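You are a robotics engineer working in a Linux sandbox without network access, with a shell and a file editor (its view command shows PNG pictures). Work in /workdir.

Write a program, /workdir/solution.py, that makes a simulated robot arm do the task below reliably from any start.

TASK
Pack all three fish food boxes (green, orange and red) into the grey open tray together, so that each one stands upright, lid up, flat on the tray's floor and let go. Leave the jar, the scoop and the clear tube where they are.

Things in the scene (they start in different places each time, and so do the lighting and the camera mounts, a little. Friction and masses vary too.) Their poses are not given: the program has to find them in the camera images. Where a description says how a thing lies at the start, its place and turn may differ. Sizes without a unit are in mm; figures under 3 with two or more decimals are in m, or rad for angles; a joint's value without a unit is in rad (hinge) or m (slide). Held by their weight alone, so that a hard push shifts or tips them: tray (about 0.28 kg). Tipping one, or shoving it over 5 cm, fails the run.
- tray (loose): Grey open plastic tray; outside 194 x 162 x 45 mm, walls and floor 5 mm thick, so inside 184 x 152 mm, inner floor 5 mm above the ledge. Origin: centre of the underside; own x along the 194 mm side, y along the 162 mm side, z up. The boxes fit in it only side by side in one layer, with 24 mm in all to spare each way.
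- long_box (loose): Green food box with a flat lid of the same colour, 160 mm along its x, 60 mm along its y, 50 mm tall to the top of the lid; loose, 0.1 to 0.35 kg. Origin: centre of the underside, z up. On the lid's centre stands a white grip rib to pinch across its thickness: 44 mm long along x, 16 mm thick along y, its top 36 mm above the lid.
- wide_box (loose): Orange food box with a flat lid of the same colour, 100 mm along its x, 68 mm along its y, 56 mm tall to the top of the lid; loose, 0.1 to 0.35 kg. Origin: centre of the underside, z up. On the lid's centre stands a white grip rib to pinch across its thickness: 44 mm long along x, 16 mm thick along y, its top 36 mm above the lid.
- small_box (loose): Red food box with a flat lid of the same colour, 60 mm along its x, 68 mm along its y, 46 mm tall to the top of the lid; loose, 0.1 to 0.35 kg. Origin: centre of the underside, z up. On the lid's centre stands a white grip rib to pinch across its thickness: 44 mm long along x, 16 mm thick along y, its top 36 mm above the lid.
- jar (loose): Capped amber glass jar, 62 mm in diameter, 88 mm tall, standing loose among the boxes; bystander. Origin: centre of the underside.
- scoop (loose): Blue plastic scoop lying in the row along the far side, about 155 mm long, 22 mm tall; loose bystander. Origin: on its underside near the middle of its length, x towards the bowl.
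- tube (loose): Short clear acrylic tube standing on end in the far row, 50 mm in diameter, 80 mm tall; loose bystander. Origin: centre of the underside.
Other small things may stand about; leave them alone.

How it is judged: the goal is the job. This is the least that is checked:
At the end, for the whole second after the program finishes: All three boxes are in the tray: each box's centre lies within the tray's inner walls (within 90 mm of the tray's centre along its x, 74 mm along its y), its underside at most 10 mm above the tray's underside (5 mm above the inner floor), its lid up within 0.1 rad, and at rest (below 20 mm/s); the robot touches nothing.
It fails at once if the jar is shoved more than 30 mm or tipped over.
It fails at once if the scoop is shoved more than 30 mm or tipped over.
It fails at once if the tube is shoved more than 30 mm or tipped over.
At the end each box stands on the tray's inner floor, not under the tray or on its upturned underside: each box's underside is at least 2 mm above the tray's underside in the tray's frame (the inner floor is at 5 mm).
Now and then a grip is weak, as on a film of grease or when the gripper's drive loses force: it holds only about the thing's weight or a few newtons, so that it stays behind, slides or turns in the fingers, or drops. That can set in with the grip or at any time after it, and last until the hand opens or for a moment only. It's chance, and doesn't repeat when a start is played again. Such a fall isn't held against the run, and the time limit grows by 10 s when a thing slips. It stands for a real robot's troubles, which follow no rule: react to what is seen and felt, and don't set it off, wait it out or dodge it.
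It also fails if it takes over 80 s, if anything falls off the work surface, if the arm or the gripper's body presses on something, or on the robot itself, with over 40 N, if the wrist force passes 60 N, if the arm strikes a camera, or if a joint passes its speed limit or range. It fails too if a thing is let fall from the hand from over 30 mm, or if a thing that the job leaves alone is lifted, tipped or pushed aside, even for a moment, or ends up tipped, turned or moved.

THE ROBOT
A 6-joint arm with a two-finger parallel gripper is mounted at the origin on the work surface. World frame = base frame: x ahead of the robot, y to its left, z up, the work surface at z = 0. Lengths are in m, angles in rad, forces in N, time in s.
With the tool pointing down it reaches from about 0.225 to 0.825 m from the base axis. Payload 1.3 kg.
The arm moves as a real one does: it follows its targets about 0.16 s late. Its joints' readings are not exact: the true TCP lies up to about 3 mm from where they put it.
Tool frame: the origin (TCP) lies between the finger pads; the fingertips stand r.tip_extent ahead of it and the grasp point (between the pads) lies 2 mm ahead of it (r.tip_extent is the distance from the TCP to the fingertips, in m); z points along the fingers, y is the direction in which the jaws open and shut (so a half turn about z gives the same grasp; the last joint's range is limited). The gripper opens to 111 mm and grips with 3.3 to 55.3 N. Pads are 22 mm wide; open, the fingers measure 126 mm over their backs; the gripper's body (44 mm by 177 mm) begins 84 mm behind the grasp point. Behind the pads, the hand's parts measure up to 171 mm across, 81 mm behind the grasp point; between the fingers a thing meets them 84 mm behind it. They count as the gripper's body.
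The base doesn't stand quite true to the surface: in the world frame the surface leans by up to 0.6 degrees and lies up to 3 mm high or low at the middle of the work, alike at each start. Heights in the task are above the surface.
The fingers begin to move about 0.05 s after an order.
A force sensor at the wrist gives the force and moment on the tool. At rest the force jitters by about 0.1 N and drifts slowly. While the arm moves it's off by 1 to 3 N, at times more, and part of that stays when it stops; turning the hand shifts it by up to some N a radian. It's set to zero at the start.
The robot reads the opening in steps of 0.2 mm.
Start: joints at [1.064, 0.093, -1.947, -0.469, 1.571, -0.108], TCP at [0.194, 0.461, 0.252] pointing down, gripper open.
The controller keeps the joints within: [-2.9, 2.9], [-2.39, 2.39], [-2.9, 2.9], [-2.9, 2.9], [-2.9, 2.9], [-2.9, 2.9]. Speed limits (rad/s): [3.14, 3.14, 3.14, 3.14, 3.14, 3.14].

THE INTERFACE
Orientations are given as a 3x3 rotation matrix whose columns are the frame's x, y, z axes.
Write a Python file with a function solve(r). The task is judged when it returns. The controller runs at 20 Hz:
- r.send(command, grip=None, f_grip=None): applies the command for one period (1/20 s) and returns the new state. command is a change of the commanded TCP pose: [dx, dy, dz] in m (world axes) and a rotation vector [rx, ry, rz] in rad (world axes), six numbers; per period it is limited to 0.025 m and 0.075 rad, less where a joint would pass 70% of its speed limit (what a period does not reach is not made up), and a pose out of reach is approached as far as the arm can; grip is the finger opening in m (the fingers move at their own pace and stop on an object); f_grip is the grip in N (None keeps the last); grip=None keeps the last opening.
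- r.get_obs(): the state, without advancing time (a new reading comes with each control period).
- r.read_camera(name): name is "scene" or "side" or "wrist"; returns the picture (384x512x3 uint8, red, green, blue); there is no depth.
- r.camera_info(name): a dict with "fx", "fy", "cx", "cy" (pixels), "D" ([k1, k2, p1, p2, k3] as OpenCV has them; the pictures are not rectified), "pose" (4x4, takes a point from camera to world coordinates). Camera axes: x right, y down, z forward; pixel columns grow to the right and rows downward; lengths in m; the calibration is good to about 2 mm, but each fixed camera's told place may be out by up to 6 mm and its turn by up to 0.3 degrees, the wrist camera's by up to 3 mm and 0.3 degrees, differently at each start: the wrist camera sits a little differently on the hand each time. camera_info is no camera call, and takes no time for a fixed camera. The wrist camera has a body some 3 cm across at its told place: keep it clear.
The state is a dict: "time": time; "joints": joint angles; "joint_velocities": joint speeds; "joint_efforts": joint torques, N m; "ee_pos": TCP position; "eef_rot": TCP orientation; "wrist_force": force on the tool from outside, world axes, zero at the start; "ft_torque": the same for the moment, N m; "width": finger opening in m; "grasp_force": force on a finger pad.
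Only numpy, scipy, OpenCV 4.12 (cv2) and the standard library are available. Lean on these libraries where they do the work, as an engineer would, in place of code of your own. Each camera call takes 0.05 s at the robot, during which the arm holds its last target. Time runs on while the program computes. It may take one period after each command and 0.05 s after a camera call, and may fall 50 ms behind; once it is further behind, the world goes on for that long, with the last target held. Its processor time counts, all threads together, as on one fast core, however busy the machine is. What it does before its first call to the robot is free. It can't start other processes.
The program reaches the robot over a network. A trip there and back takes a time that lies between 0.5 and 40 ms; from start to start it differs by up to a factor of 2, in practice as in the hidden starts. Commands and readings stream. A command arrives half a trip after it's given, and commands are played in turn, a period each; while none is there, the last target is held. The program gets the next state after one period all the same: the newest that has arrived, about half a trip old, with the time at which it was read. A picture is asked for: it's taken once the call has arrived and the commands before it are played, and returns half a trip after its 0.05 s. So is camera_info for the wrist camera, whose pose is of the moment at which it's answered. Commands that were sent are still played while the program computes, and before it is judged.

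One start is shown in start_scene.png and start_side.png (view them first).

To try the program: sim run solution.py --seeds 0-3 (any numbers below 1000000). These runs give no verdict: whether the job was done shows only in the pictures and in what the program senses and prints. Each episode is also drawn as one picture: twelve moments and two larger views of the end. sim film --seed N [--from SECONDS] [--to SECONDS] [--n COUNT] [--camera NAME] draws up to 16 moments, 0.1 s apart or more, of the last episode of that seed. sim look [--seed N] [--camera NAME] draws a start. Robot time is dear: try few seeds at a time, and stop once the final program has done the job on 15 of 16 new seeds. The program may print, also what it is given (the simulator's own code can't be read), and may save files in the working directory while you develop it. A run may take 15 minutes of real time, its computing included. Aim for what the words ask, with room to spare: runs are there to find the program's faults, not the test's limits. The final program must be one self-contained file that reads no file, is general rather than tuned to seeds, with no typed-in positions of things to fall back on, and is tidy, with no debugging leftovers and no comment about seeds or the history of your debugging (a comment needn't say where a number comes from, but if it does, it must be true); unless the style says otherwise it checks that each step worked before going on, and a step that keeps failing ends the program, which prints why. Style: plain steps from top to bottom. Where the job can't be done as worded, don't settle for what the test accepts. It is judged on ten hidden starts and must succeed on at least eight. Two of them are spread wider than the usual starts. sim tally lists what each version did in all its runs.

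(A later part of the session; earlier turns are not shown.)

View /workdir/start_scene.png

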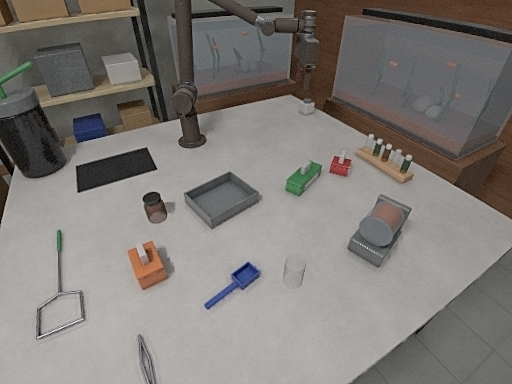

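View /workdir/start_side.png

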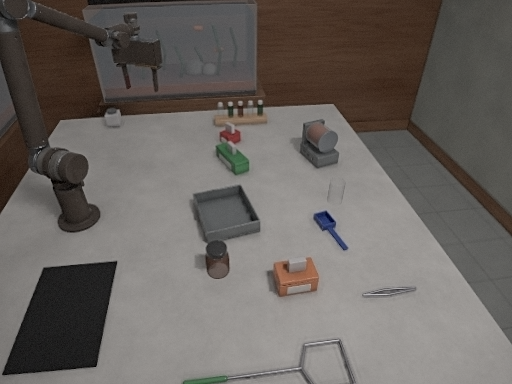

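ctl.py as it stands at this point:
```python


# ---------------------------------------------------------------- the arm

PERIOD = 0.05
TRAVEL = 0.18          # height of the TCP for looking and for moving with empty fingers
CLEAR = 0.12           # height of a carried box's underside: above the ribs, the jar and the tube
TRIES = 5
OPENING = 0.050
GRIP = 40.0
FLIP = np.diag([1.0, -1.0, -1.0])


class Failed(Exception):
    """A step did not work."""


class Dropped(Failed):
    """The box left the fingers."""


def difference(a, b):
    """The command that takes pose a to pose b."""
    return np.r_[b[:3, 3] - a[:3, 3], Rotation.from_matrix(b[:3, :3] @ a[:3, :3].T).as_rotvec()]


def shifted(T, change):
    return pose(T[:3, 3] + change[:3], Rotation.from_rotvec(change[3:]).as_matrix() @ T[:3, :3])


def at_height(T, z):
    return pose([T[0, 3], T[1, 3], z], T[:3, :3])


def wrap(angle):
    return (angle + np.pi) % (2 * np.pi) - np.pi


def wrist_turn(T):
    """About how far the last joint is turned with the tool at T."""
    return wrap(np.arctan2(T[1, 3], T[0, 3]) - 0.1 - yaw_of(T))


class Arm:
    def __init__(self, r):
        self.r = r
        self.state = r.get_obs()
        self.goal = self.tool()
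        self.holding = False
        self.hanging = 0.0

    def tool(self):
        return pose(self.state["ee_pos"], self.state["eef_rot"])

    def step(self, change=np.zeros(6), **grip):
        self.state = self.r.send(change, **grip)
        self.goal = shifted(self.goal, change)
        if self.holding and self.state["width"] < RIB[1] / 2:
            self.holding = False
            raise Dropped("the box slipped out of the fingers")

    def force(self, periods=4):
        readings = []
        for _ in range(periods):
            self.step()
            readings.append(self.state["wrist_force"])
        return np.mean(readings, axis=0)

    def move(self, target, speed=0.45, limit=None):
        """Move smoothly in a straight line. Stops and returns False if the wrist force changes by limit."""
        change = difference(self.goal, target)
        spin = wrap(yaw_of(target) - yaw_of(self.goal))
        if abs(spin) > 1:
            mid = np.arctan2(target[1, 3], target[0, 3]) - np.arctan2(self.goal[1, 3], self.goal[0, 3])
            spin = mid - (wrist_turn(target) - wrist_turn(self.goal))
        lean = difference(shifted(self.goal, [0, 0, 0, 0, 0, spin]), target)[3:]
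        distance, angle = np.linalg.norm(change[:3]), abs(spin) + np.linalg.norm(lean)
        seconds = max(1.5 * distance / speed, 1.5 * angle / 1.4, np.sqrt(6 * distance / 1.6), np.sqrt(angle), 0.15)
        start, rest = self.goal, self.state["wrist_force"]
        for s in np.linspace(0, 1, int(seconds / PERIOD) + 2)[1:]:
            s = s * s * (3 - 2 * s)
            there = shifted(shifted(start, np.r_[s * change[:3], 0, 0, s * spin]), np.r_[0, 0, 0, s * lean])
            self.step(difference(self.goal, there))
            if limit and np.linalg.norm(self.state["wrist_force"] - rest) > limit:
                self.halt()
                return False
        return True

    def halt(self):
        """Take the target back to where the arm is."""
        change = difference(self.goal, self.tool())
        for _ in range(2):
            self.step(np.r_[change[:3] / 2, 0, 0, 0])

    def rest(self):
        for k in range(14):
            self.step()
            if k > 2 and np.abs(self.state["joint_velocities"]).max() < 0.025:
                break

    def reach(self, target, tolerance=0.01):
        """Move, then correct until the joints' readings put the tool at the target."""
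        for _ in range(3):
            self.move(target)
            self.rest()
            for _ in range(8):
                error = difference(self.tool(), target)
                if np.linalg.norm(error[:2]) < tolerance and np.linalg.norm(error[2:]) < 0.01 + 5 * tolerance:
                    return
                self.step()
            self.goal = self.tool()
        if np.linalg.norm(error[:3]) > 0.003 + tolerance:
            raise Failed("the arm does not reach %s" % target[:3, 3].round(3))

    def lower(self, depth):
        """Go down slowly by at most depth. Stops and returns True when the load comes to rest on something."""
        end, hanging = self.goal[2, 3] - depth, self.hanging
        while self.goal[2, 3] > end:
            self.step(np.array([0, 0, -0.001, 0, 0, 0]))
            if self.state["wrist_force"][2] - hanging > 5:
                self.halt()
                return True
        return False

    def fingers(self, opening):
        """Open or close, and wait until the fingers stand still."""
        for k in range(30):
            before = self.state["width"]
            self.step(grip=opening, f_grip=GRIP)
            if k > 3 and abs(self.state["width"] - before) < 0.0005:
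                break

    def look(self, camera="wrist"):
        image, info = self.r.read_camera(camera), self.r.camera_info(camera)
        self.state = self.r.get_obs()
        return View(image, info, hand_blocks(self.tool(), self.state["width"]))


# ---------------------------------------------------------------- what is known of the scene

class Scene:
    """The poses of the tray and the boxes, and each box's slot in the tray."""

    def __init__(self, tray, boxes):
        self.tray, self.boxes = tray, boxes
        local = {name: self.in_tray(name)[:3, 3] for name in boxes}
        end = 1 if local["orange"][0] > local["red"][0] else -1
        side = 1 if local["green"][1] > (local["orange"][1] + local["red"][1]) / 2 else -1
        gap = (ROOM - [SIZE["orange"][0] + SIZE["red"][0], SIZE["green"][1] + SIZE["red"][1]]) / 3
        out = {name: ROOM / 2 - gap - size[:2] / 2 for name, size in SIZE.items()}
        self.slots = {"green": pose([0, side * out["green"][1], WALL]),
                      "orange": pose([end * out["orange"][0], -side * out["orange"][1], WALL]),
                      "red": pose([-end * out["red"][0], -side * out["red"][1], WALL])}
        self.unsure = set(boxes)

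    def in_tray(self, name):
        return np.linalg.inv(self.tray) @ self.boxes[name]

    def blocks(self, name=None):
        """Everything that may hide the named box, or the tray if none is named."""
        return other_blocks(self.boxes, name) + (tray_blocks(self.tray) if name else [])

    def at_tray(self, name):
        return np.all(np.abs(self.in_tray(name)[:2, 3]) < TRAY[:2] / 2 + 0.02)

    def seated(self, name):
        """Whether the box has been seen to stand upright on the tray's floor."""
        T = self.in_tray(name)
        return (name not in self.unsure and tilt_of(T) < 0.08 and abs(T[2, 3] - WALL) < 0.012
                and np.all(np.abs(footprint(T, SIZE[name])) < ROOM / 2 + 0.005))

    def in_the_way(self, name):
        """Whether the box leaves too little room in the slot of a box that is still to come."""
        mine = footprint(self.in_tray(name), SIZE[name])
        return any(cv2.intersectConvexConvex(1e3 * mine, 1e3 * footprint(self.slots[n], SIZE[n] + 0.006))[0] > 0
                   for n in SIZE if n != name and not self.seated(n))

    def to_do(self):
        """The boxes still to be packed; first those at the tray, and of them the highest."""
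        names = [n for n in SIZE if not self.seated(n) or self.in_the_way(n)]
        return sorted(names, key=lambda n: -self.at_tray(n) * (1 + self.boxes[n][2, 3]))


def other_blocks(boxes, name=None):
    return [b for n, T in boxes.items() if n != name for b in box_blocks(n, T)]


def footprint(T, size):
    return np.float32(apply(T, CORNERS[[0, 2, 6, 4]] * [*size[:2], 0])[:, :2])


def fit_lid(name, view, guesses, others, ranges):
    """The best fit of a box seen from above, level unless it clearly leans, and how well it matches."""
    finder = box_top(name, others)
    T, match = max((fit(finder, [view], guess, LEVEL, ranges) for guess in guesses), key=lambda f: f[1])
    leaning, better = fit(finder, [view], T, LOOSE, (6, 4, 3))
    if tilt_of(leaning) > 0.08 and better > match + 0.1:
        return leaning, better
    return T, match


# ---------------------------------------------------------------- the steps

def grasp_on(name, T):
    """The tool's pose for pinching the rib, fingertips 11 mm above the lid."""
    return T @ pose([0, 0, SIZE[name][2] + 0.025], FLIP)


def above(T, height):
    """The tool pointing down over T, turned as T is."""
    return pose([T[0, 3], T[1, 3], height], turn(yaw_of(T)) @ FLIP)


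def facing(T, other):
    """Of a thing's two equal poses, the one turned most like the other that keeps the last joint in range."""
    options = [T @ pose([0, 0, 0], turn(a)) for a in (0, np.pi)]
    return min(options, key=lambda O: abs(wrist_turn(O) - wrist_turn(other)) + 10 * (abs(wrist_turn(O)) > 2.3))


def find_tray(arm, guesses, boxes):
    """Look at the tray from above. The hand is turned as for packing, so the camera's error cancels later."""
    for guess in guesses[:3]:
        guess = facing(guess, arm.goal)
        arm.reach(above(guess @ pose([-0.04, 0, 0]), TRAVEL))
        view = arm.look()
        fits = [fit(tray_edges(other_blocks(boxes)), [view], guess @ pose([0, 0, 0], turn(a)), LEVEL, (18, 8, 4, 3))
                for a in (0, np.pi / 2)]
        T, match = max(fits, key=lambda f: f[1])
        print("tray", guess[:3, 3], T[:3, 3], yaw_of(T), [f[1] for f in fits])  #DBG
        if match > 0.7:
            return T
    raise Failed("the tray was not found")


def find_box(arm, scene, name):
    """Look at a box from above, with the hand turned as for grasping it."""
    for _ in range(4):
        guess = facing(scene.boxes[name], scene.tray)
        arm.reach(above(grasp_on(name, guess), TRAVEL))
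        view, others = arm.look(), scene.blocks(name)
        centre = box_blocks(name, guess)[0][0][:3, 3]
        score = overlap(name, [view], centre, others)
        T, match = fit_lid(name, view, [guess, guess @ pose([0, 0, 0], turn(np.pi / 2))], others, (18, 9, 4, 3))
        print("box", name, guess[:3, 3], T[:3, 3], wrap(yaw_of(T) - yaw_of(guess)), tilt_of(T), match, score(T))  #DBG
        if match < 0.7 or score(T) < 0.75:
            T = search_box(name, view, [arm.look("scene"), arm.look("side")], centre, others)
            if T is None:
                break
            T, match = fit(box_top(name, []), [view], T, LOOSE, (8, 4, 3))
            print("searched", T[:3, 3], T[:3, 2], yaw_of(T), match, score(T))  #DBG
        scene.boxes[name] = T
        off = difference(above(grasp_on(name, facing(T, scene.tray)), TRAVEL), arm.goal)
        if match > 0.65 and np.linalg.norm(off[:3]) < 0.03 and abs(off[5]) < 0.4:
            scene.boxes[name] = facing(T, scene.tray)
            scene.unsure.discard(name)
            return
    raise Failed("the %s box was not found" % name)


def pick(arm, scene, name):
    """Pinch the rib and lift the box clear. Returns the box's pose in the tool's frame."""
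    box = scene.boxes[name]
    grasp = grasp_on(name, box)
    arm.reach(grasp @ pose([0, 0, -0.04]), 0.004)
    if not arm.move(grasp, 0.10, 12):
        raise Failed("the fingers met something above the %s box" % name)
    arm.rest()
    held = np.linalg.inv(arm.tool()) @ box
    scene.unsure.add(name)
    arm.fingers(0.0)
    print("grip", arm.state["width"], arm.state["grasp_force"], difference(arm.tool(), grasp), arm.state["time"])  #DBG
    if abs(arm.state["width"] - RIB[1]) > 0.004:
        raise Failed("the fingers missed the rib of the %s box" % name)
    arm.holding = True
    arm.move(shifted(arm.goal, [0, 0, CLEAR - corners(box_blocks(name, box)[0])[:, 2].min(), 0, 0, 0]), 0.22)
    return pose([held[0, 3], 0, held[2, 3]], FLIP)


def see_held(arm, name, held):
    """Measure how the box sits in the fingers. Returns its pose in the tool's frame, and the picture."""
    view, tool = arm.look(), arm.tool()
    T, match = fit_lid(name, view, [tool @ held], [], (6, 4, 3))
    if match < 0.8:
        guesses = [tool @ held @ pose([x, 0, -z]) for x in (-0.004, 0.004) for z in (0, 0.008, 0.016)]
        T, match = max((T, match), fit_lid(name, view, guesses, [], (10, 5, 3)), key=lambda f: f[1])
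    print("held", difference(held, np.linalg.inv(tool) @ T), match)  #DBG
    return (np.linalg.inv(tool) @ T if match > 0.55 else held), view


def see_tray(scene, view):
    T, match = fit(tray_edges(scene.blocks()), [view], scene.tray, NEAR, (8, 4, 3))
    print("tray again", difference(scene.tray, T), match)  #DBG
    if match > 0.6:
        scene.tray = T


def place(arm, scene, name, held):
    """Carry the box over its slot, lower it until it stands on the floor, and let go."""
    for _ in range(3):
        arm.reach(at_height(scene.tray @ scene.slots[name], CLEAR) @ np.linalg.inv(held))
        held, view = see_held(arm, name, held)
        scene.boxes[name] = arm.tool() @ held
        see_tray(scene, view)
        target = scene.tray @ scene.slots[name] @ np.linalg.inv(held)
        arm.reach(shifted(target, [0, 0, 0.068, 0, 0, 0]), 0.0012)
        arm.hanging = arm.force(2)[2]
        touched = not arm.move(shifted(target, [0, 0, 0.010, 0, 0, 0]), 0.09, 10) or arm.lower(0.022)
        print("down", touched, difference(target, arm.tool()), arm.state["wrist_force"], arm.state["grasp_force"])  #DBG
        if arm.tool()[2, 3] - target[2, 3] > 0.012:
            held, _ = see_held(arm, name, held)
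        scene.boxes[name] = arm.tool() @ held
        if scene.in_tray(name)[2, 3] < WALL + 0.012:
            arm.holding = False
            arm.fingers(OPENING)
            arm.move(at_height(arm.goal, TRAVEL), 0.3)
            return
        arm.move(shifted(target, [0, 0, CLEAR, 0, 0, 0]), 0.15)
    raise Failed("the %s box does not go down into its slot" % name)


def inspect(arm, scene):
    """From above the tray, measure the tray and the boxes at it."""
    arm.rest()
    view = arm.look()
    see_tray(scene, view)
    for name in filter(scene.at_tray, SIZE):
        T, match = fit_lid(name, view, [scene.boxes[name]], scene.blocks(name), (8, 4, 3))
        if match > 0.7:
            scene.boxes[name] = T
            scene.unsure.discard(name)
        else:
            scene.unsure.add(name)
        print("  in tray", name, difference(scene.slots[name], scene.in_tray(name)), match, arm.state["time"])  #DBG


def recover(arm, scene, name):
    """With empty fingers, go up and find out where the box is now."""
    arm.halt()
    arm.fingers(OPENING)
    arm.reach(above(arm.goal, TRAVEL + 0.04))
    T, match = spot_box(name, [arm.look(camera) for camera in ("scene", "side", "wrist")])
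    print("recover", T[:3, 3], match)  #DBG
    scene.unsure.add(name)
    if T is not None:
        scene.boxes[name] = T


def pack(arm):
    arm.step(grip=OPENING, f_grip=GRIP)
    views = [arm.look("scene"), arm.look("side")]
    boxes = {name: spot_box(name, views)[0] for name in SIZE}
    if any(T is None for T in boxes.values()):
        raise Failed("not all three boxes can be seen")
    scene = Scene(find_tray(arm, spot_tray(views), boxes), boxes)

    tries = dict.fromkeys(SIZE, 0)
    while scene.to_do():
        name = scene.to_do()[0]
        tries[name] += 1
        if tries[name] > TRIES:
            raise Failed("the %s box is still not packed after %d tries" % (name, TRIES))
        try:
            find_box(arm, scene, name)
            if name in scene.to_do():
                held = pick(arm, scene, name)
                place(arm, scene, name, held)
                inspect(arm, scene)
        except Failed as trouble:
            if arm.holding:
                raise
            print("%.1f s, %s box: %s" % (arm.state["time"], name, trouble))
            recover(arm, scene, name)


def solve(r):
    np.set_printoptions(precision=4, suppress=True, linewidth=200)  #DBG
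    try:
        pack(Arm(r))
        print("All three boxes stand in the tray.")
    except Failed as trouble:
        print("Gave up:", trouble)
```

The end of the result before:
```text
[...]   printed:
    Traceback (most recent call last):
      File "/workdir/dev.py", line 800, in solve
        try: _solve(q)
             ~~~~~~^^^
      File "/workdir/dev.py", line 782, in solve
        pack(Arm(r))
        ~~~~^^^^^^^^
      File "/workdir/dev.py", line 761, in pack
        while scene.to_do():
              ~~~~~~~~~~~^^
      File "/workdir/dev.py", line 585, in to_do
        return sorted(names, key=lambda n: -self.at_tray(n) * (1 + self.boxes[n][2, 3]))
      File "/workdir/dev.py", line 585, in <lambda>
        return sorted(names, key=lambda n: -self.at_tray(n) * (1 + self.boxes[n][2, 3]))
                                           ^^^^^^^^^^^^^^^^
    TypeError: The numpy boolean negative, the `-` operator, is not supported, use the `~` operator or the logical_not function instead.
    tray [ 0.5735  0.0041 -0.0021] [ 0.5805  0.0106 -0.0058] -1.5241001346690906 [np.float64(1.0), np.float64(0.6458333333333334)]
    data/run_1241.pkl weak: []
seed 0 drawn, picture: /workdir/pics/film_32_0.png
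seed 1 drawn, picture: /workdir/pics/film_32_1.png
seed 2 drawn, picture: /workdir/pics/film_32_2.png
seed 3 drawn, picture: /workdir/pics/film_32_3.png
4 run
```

```bash
cd /workdir; sed -i 's/key=lambda n: -self.at_tray(n) \* (1 + self.boxes\[n\]\[2, 3\]))/key=lambda n: -self.boxes[n][2, 3] if self.at_tray(n) else 1)/' ctl.py; cat vis.py ctl.py wrap.py > dev.py; sim run dev.py --seeds 0-3
```

```text
seed 0: ran (38.24 s, 0.83 s of it while the program computed)
  peaks (forces smoothed over 0.04 s; joint_speed as a share of its limit): {'wrist_N': 7.96, 'joint_speed': 0.33}
  printed:
    tray [ 0.6633 -0.0907 -0.0011] [ 0.6703 -0.0913 -0.0071] 1.2813611569445065 [np.float64(1.0), np.float64(0.6)]
    box green [ 0.4914 -0.3649  0.0009] [ 0.4941 -0.3667 -0.0024] -0.06073452160015114 8.168185786548399e-05 1.0 0.9661082976236852
    grip 0.01584 39.98893082141876 [-0.0019 -0.0013 -0.0018 -0.0053  0.009   0.0005] 7.0667
    held [ 0.0008  0.     -0.0009  0.0001  0.0001 -0.0018] 0.9298245614035088
    tray again [-0.0008  0.0005  0.      0.     -0.      0.0031] 0.9272727272727272
    down True [ 0.0025  0.0002  0.006   0.0057 -0.0104 -0.0006] [-2.9703  0.3436  8.2255] 40.04729747772217
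    tray again [-0.0009 -0.0017  0.0007  0.0001  0.0001 -0.0041] 1.0
      in tray green [ 0.0039 -0.0037  0.0079 -0.0083 -0.0084  0.0036] 1.0 14.2167
    box orange [ 0.6378 -0.3136  0.001 ] [ 0.6425 -0.3142 -0.0006] 0.012679639322557001 1.5057068545832972e-05 1.0 0.9223619464188081
    grip 0.01584 39.998871088027954 [ 0.0001 -0.0004  0.0005 -0.0023 -0.0005  0.0007] 17.75
    held [-0.0012  0.0003  0.0009 -0.      0.0001  0.0012] 0.8955223880597015
    tray again [ 0.0027  0.0006  0.0001 -0.     -0.      0.0026] 0.9347826086956522
    down True [ 0.0019  0.0002  0.0055  0.001  -0.0071  0.0009] [-2.7488  1.1003  7.4765] 40.06825089454651
    tray again [-0.0003  0.0001  0.0001 -0.     -0.     -0.0017] 0.9803921568627451
      in tray green [ 0.0027 -0.0018  0.0078 -0.0079 -0.0084  0.0056] 0.9444444444444444 23.8
      in tray orange [ 0.0024 -0.0029  0.0114 -0.0064 -0.003   0.0056] 0.975609756097561 23.8
    box red [0.5121 0.4155 0.0004] [0.5223 0.4005 0.0002] 0.09957090204953012 3.764491651017491e-05 0.9433962264150944 0.8719869706840391
    grip 0.01584 39.95401382446289 [ 0.     -0.0008  0.0004 -0.0023  0.0012 -0.001 ] 28.3083
    held [-0.0009  0.0004 -0.0024 -0.0001  0.0002  0.0061] 1.0
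    tray again [-0.0008 -0.0022 -0.     -0.      0.     -0.0014] 1.0
    down True [ 0.0023  0.0001  0.006   0.0007 -0.0081 -0.0045] [-3.029   0.4802  8.3416] 40.0243878364563
    tray again [-0.0003 -0.0006  0.0001  0.     -0.     -0.0025] 1.0
      in tray green [ 0.0075 -0.0017  0.0084 -0.0078 -0.0084  0.007 ] 0.96 35.4083
      in tray orange [ 0.0082 -0.0033  0.0146 -0.0064 -0.0029 -0.0149] 0.8461538461538461 35.4083
      in tray red [ 0.0036 -0.0028  0.0071 -0.0074 -0.003  -0.001 ] 0.9166666666666666 35.4083
    box orange [ 0.6331 -0.1104  0.0134] [ 0.6318 -0.1134  0.009 ] 0.023172863778555985 0.006902633544092204 1.0 0.9298102094240838
    All three boxes stand in the tray.
    data/run_43911.pkl weak: []
seed 1: ran (40.88 s, 0.88 s of it while the program computed)
  peaks (forces smoothed over 0.04 s; joint_speed as a share of its limit): {'wrist_N': 12.57, 'joint_speed': 0.45}
  printed:
    tray [ 0.5718  0.0508 -0.0026] [ 0.5722  0.0576 -0.0063] -1.2981313308221596 [np.float64(1.0), np.float64(0.7291666666666666)]
    box green [ 0.4782  0.2368 -0.0001] [ 0.4748  0.2407 -0.0006] -0.009611478047122368 6.46832906887864e-05 0.9893617021276596 0.941131498470948
    grip 0.01584 39.597102999687195 [-0.0027 -0.0004 -0.0019  0.0011  0.0112  0.0033] 7.9917
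    held [ 0.0008 -0.0023 -0.0006  0.      0.0001 -0.0024] 1.0
    tray again [-0.0002 -0.001   0.0003  0.0001  0.0001  0.0013] 0.7166666666666667
    down True [ 0.0023  0.0003  0.0045  0.0007 -0.0089  0.0002] [-4.466   0.9229  9.1524] 39.97895121574402
    tray again [-0.0008  0.0012  0.0004  0.0002 -0.     -0.0023] 0.7922077922077922
      in tray green [ 0.0013  0.0043  0.0071  0.0086 -0.0017  0.0011] 1.0 16.2
    box orange [ 0.3724 -0.2098 -0.0006] [ 0.3758 -0.208  -0.0014] -0.05354636636754817 0.00011767752964832992 1.0 0.9154132012033268
    grip 0.01584 39.9860554933548 [ 0.0007  0.0004  0.0003  0.0023 -0.0025  0.    ] 20.1917
    held [-0.0003 -0.0024 -0.0007 -0.0001  0.     -0.0002] 0.9
    tray again [ 0.0029 -0.0018 -0.0001  0.      0.      0.0001] 0.9655172413793104
    down True [ 0.0025 -0.0004  0.0052 -0.002  -0.0093 -0.0037] [-3.8819  1.0219  9.4877] 40.086570382118225
    tray again [-0.0003 -0.0009  0.     -0.     -0.      0.001 ] 1.0
      in tray green [-0.0015  0.0021  0.0098  0.0086 -0.0018 -0.0059] 0.9056603773584906 26.6
      in tray orange [ 0.0009  0.0041  0.0069  0.0084 -0.0044 -0.0051] 1.0 26.6
    box red [0.6928 0.2044 0.0005] [ 0.6898  0.2057 -0.0006] 1.6192033812386821 0.00020470110086366413 0.8840579710144928 0.819613457408733
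    box red [ 0.6898  0.2057 -0.0006] [ 0.6948  0.2061 -0.0023] -0.0060323811237656955 0.00034700480525177096 0.9508196721311475 0.8776662484316186
    grip 0.01584 39.990532994270325 [ 0.0002 -0.0007 -0.0001 -0.0007  0.0002 -0.0008] 32.8333
    held [-0.0016 -0.0023 -0.0016 -0.      0.     -0.0031] 0.819672131147541
    tray again [ 0.0007 -0.0024 -0.      0.      0.      0.0007] 1.0
    down True [ 0.0031  0.0001  0.0048 -0.     -0.0115 -0.0009] [-4.4721  0.6738 13.0409] 40.130741000175476
    tray again [ 0.0002  0.0002  0.0005  0.      0.     -0.0026] 0.8947368421052632
      in tray green [-0.0043  0.0022  0.0079  0.0084 -0.0017 -0.0043] 0.8709677419354839 39.4417
      in tray orange [-0.0012  0.004   0.0048  0.0084 -0.0044 -0.0057] 0.9900990099009901 39.4417
      in tray red [ 0.0023  0.0033  0.0047  0.0111 -0.0032 -0.0023] 0.7903225806451613 39.4417
    All three boxes stand in the tray.
    data/run_66129.pkl weak: []
seed 2: ran (63.76 s, 1.19 s of it while the program computed)
  peaks (forces smoothed over 0.04 s; joint_speed as a share of its limit): {'wrist_N': 12.48, 'joint_speed': 0.44}
  printed:
    tray [ 0.4837 -0.0985  0.0007] [ 0.4823 -0.1047  0.0012] 1.324327701489346 [np.float64(0.9875), np.float64(0.75)]
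    box green [0.6608 0.2765 0.0007] [ 0.6612  0.2665 -0.0018] -0.049978555322290674 7.943353263555854e-06 1.0 0.9681690517587268
    grip 0.01584 39.99562740325928 [-0.0019 -0.0023 -0.002  -0.0122  0.0071  0.0006] 7.4
    held [ 0.0003  0.0002 -0.0003 -0.0001  0.      0.0041] 0.9122807017543859
    tray again [-0.0005 -0.0002  0.      0.     -0.     -0.0027] 1.0
    down True [ 0.003  -0.0004 -0.0041  0.0006 -0.0117  0.0085] [-4.2214  0.7215 13.2576] 40.15521705150604
    tray again [ 0.0001 -0.0002  0.      0.0002 -0.0002  0.0014] 1.0
      in tray green [ 0.0012 -0.0044 -0.0001 -0.0109 -0.0033  0.0137] 1.0 15.4
    box green [ 0.4496 -0.0956  0.0061] [ 0.4494 -0.0961  0.0052] -0.002832401452748101 0.01146416334885106 1.0 0.9395877754086709
    grip 0.01584 39.90894556045532 [ 0.0002  0.0001  0.0001  0.0003 -0.0003 -0.0005] 17.975
    held [ 0.0003  0.0001  0.0026 -0.      0.      0.0032] 0.9166666666666666
    tray again [ 0.0006 -0.001   0.0001  0.0001 -0.      0.0043] 0.8983050847457628
    down True [ 0.0029 -0.0005 -0.0042 -0.0013 -0.011   0.0002] [-3.6021  0.4913 11.0992] 39.95794236660004
    tray again [-0.0006  0.001   0.0002  0.0001 -0.0001 -0.0044] 0.9743589743589743
      in tray green [-0.0006 -0.0055 -0.0008 -0.0108 -0.0014  0.0089] 1.0 23.7667
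    box green [ 0.4502 -0.0977  0.0056] [ 0.4501 -0.0977  0.0054] -0.0012858581792625223 0.011109370635841857 1.0 0.9367402336834652
    grip 0.01584 39.908289313316345 [ 0.0002  0.0001  0.0001  0.0002 -0.0003  0.    ] 26.2833
    held [ 0.      0.0001  0.0026 -0.      0.      0.0036] 0.9166666666666666
    tray again [ 0.0005 -0.0013 -0.0002  0.0002 -0.      0.0097] 1.0
    down True [ 0.0016 -0.0003 -0.0039 -0.0005 -0.0059  0.0001] [-1.5768  0.5469  3.7483] 39.90253150463104
    tray again [-0.0001  0.0011  0.0004  0.0001 -0.0001 -0.0094] 0.961038961038961
      in tray green [-0.0014 -0.0037 -0.0009 -0.0058 -0.0009  0.0121] 1.0 32.0667
    box orange [ 0.3943 -0.3828 -0.0002] [ 0.3903 -0.3862 -0.0033] 0.022635451893959324 8.60553076967982e-05 0.9625 0.9296445584463173
    grip 0.01584 39.99062418937683 [ 0.0003  0.0004  0.      0.0006  0.0001 -0.    ] 37.3
    held [ 0.0027  0.      0.0015 -0.      0.      0.0021] 0.9577464788732394
    tray again [-0.      0.0004 -0.0005  0.     -0.0001  0.0018] 1.0
    down True [ 0.0019 -0.0016 -0.0026 -0.0072 -0.006  -0.0101] [-0.6281  2.3462  7.0249] 40.050278306007385
    tray again [-0.0002 -0.0003  0.0001 -0.      0.      0.0005] 1.0
      in tray green [-0.0013 -0.0031 -0.0017 -0.0058 -0.0008  0.0062] 1.0 45.2333
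      in tray orange [-0.0015 -0.0043  0.0018 -0.0076  0.0056 -0.0128] 0.963855421686747 45.2333
    box red [ 0.661  -0.2238  0.001 ] [ 0.6551 -0.2277 -0.0054] 0.030379590521246502 4.434482423974114e-05 0.9821428571428571 0.8537720172814889
    grip 0.01584 39.972771406173706 [-0.0002  0.     -0.0002 -0.0003  0.001  -0.0014] 49.5
    50.0 s, red box: the box slipped out of the fingers
    recover [ 0.656  -0.2278 -0.0002] 0.6655052172425502
    box red [ 0.656  -0.2278 -0.0002] [ 0.6549 -0.2275 -0.0048] -0.008900637008996792 1.844368315101208e-05 0.9649122807017544 0.8662733529990168
    grip 0.01584 39.97943043708801 [-0.0002 -0.0001 -0.0002 -0.0003  0.0009 -0.0006] 54.9333
    held [ 0.0074 -0.0001 -0.0008  0.0001 -0.0001  0.0042] 0.8260869565217391
    tray again [-0.0003  0.0003 -0.     -0.     -0.     -0.0006] 1.0
    down True [ 0.0026 -0.0004 -0.0041 -0.0008 -0.0094  0.0005] [-2.7158  0.4716  9.8924] 40.061259269714355
    tray again [ 0.     -0.0003  0.0001  0.     -0.     -0.0027] 1.0
      in tray green [ 0.0009 -0.0031 -0.0023 -0.0058 -0.0008  0.0118] 0.9361702127659575 62.3083
      in tray orange [ 0.0007 -0.0047  0.0027 -0.0076  0.0056 -0.0125] 0.9 62.3083
      in tray red [-0.004  -0.0043 -0.0015 -0.0093 -0.0015  0.009 ] 0.9344262295081968 62.3083
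    All three boxes stand in the tray.
    data/run_44373.pkl weak: [(37.5, 25), (49.75, 3)]
seed 3: ran (47.98 s, 1.15 s of it while the program computed)
  peaks (forces smoothed over 0.04 s; joint_speed as a share of its limit): {'wrist_N': 11.16, 'joint_speed': 0.27}
  printed:
    tray [ 0.5735  0.0041 -0.0021] [ 0.5805  0.0106 -0.0058] -1.524097425890448 [np.float64(1.0), np.float64(0.6875)]
    box green [ 0.3466 -0.2872 -0.0003] [ 0.3492 -0.2885 -0.001 ] 0.03802437776243961 5.070071867559949e-05 1.0 0.9524946587910016
    grip 0.01584 39.99351918697357 [-0.002  -0.0012 -0.0018 -0.0023 -0.0105  0.    ] 7.7833
    held [ 0.0017 -0.0006 -0.0003  0.0001  0.     -0.0022] 0.9193548387096774
    tray again [ 0.001   0.0003  0.0002  0.0001 -0.     -0.0005] 1.0
    down True [ 0.002  -0.001   0.0056 -0.0049 -0.0077 -0.0024] [-3.4038  0.551   8.5716] 40.08153855800629
    tray again [ 0.0002 -0.0003  0.0009  0.0002  0.0001 -0.0023] 0.987012987012987
      in tray green [ 0.0006  0.0032  0.0075  0.0075 -0.0053 -0.0044] 1.0 15.4417
    box orange [0.5369 0.3842 0.0003] [0.5374 0.3889 0.0029] -0.04028492239382597 9.566165177980335e-05 1.0 0.9267361111111111
    grip 0.01584 39.945271611213684 [-0.      0.     -0.      0.0003  0.0007  0.0011] 19.55
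    held [-0.0013 -0.0007  0.0006  0.0001 -0.      0.0013] 0.9705882352941176
    tray again [-0.0023 -0.0019 -0.0007 -0.     -0.0001  0.0075] 0.9852941176470589
    down True [ 0.0024  0.0001  0.0055  0.0013 -0.0093  0.0102] [-2.0407 -0.3505  7.9347] 40.027297139167786
    tray again [-0.0002  0.0018  0.      0.0001  0.     -0.0044] 0.967741935483871
      in tray green [ 0.0006  0.0057  0.0077  0.0075 -0.0052  0.0002] 0.9540229885057471 26.2667
      in tray orange [0.002  0.0041 0.0092 0.0093 0.0008 0.0108] 1.0 26.2667
    box green [0.5468 0.0083 0.0074] [0.5466 0.0086 0.0077] -0.00496638479012379 0.009015870861910906 1.0 0.9153594402437648
    grip 0.01584 39.973264932632446 [ 0.0002  0.0001  0.0002 -0.     -0.0005  0.0003] 29.6667
    held [ 0.0002 -0.0006  0.0025  0.      0.     -0.0004] 0.9333333333333333
    tray again [ 0.0033 -0.0017  0.0001 -0.     -0.     -0.0045] 0.8285714285714286
    down True [ 0.003  -0.0008  0.0049 -0.0039 -0.0114 -0.0099] [-4.0077  0.4117 11.4258] 40.043320655822754
    tray again [-0.0011  0.0016  0.0005  0.0002  0.0001  0.0047] 0.8688524590163934
      in tray green [ 0.0022  0.0054  0.0082  0.0112 -0.0045 -0.0199] 0.968421052631579 35.0167
      in tray orange [0.0024 0.0008 0.0107 0.0094 0.0006 0.0057] 0.9636363636363636 35.0167
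    box green [0.5489 0.0066 0.0084] [0.5488 0.0067 0.0083] -0.001395786709529112 0.011872692795805622 0.9787234042553191 0.9216311652807837
    box red [ 0.5799 -0.239  -0.0002] [ 0.5823 -0.2394 -0.0022] 0.04348589411453885 2.16381485162693e-05 0.8596491228070176 0.8990678238508518
    grip 0.01584 39.96279716491699 [ 0.0002  0.0004  0.      0.0031 -0.0013  0.0008] 39.2583
    held [ 0.0075 -0.0007 -0.0001  0.0001 -0.0001  0.0059] 0.7536231884057971
    tray again [-0.0011 -0.0028 -0.0001  0.     -0.      0.0012] 0.9148936170212766
    down True [ 0.0023 -0.0005  0.0034 -0.0022 -0.0085 -0.0003] [-3.0687  0.2559  8.5729] 40.05379915237427
    tray again [-0.0003  0.0004 -0.0001  0.     -0.      0.0011] 1.0
      in tray green [ 0.0005  0.0077  0.0102  0.0111 -0.0043 -0.0144] 1.0 45.6167
      in tray orange [0.001  0.0031 0.0123 0.0094 0.0006 0.0215] 1.0 45.6167
      in tray red [-0.0047  0.0042  0.0046  0.0083 -0.0026  0.0066] 0.8548387096774194 45.6167
    box orange [0.6153 0.0426 0.0125] [0.6152 0.0435 0.0074] -0.019628062291603854 0.009456520752377214 1.0 0.9309713905522289
    All three boxes stand in the tray.
    data/run_1241.pkl weak: []
seed 0 drawn, picture: /workdir/pics/film_36_0.png
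seed 1 drawn, picture: /workdir/pics/film_36_1.png
seed 2 drawn, picture: /workdir/pics/film_36_2.png
seed 3 drawn, picture: /workdir/pics/film_36_3.png
4 run
```

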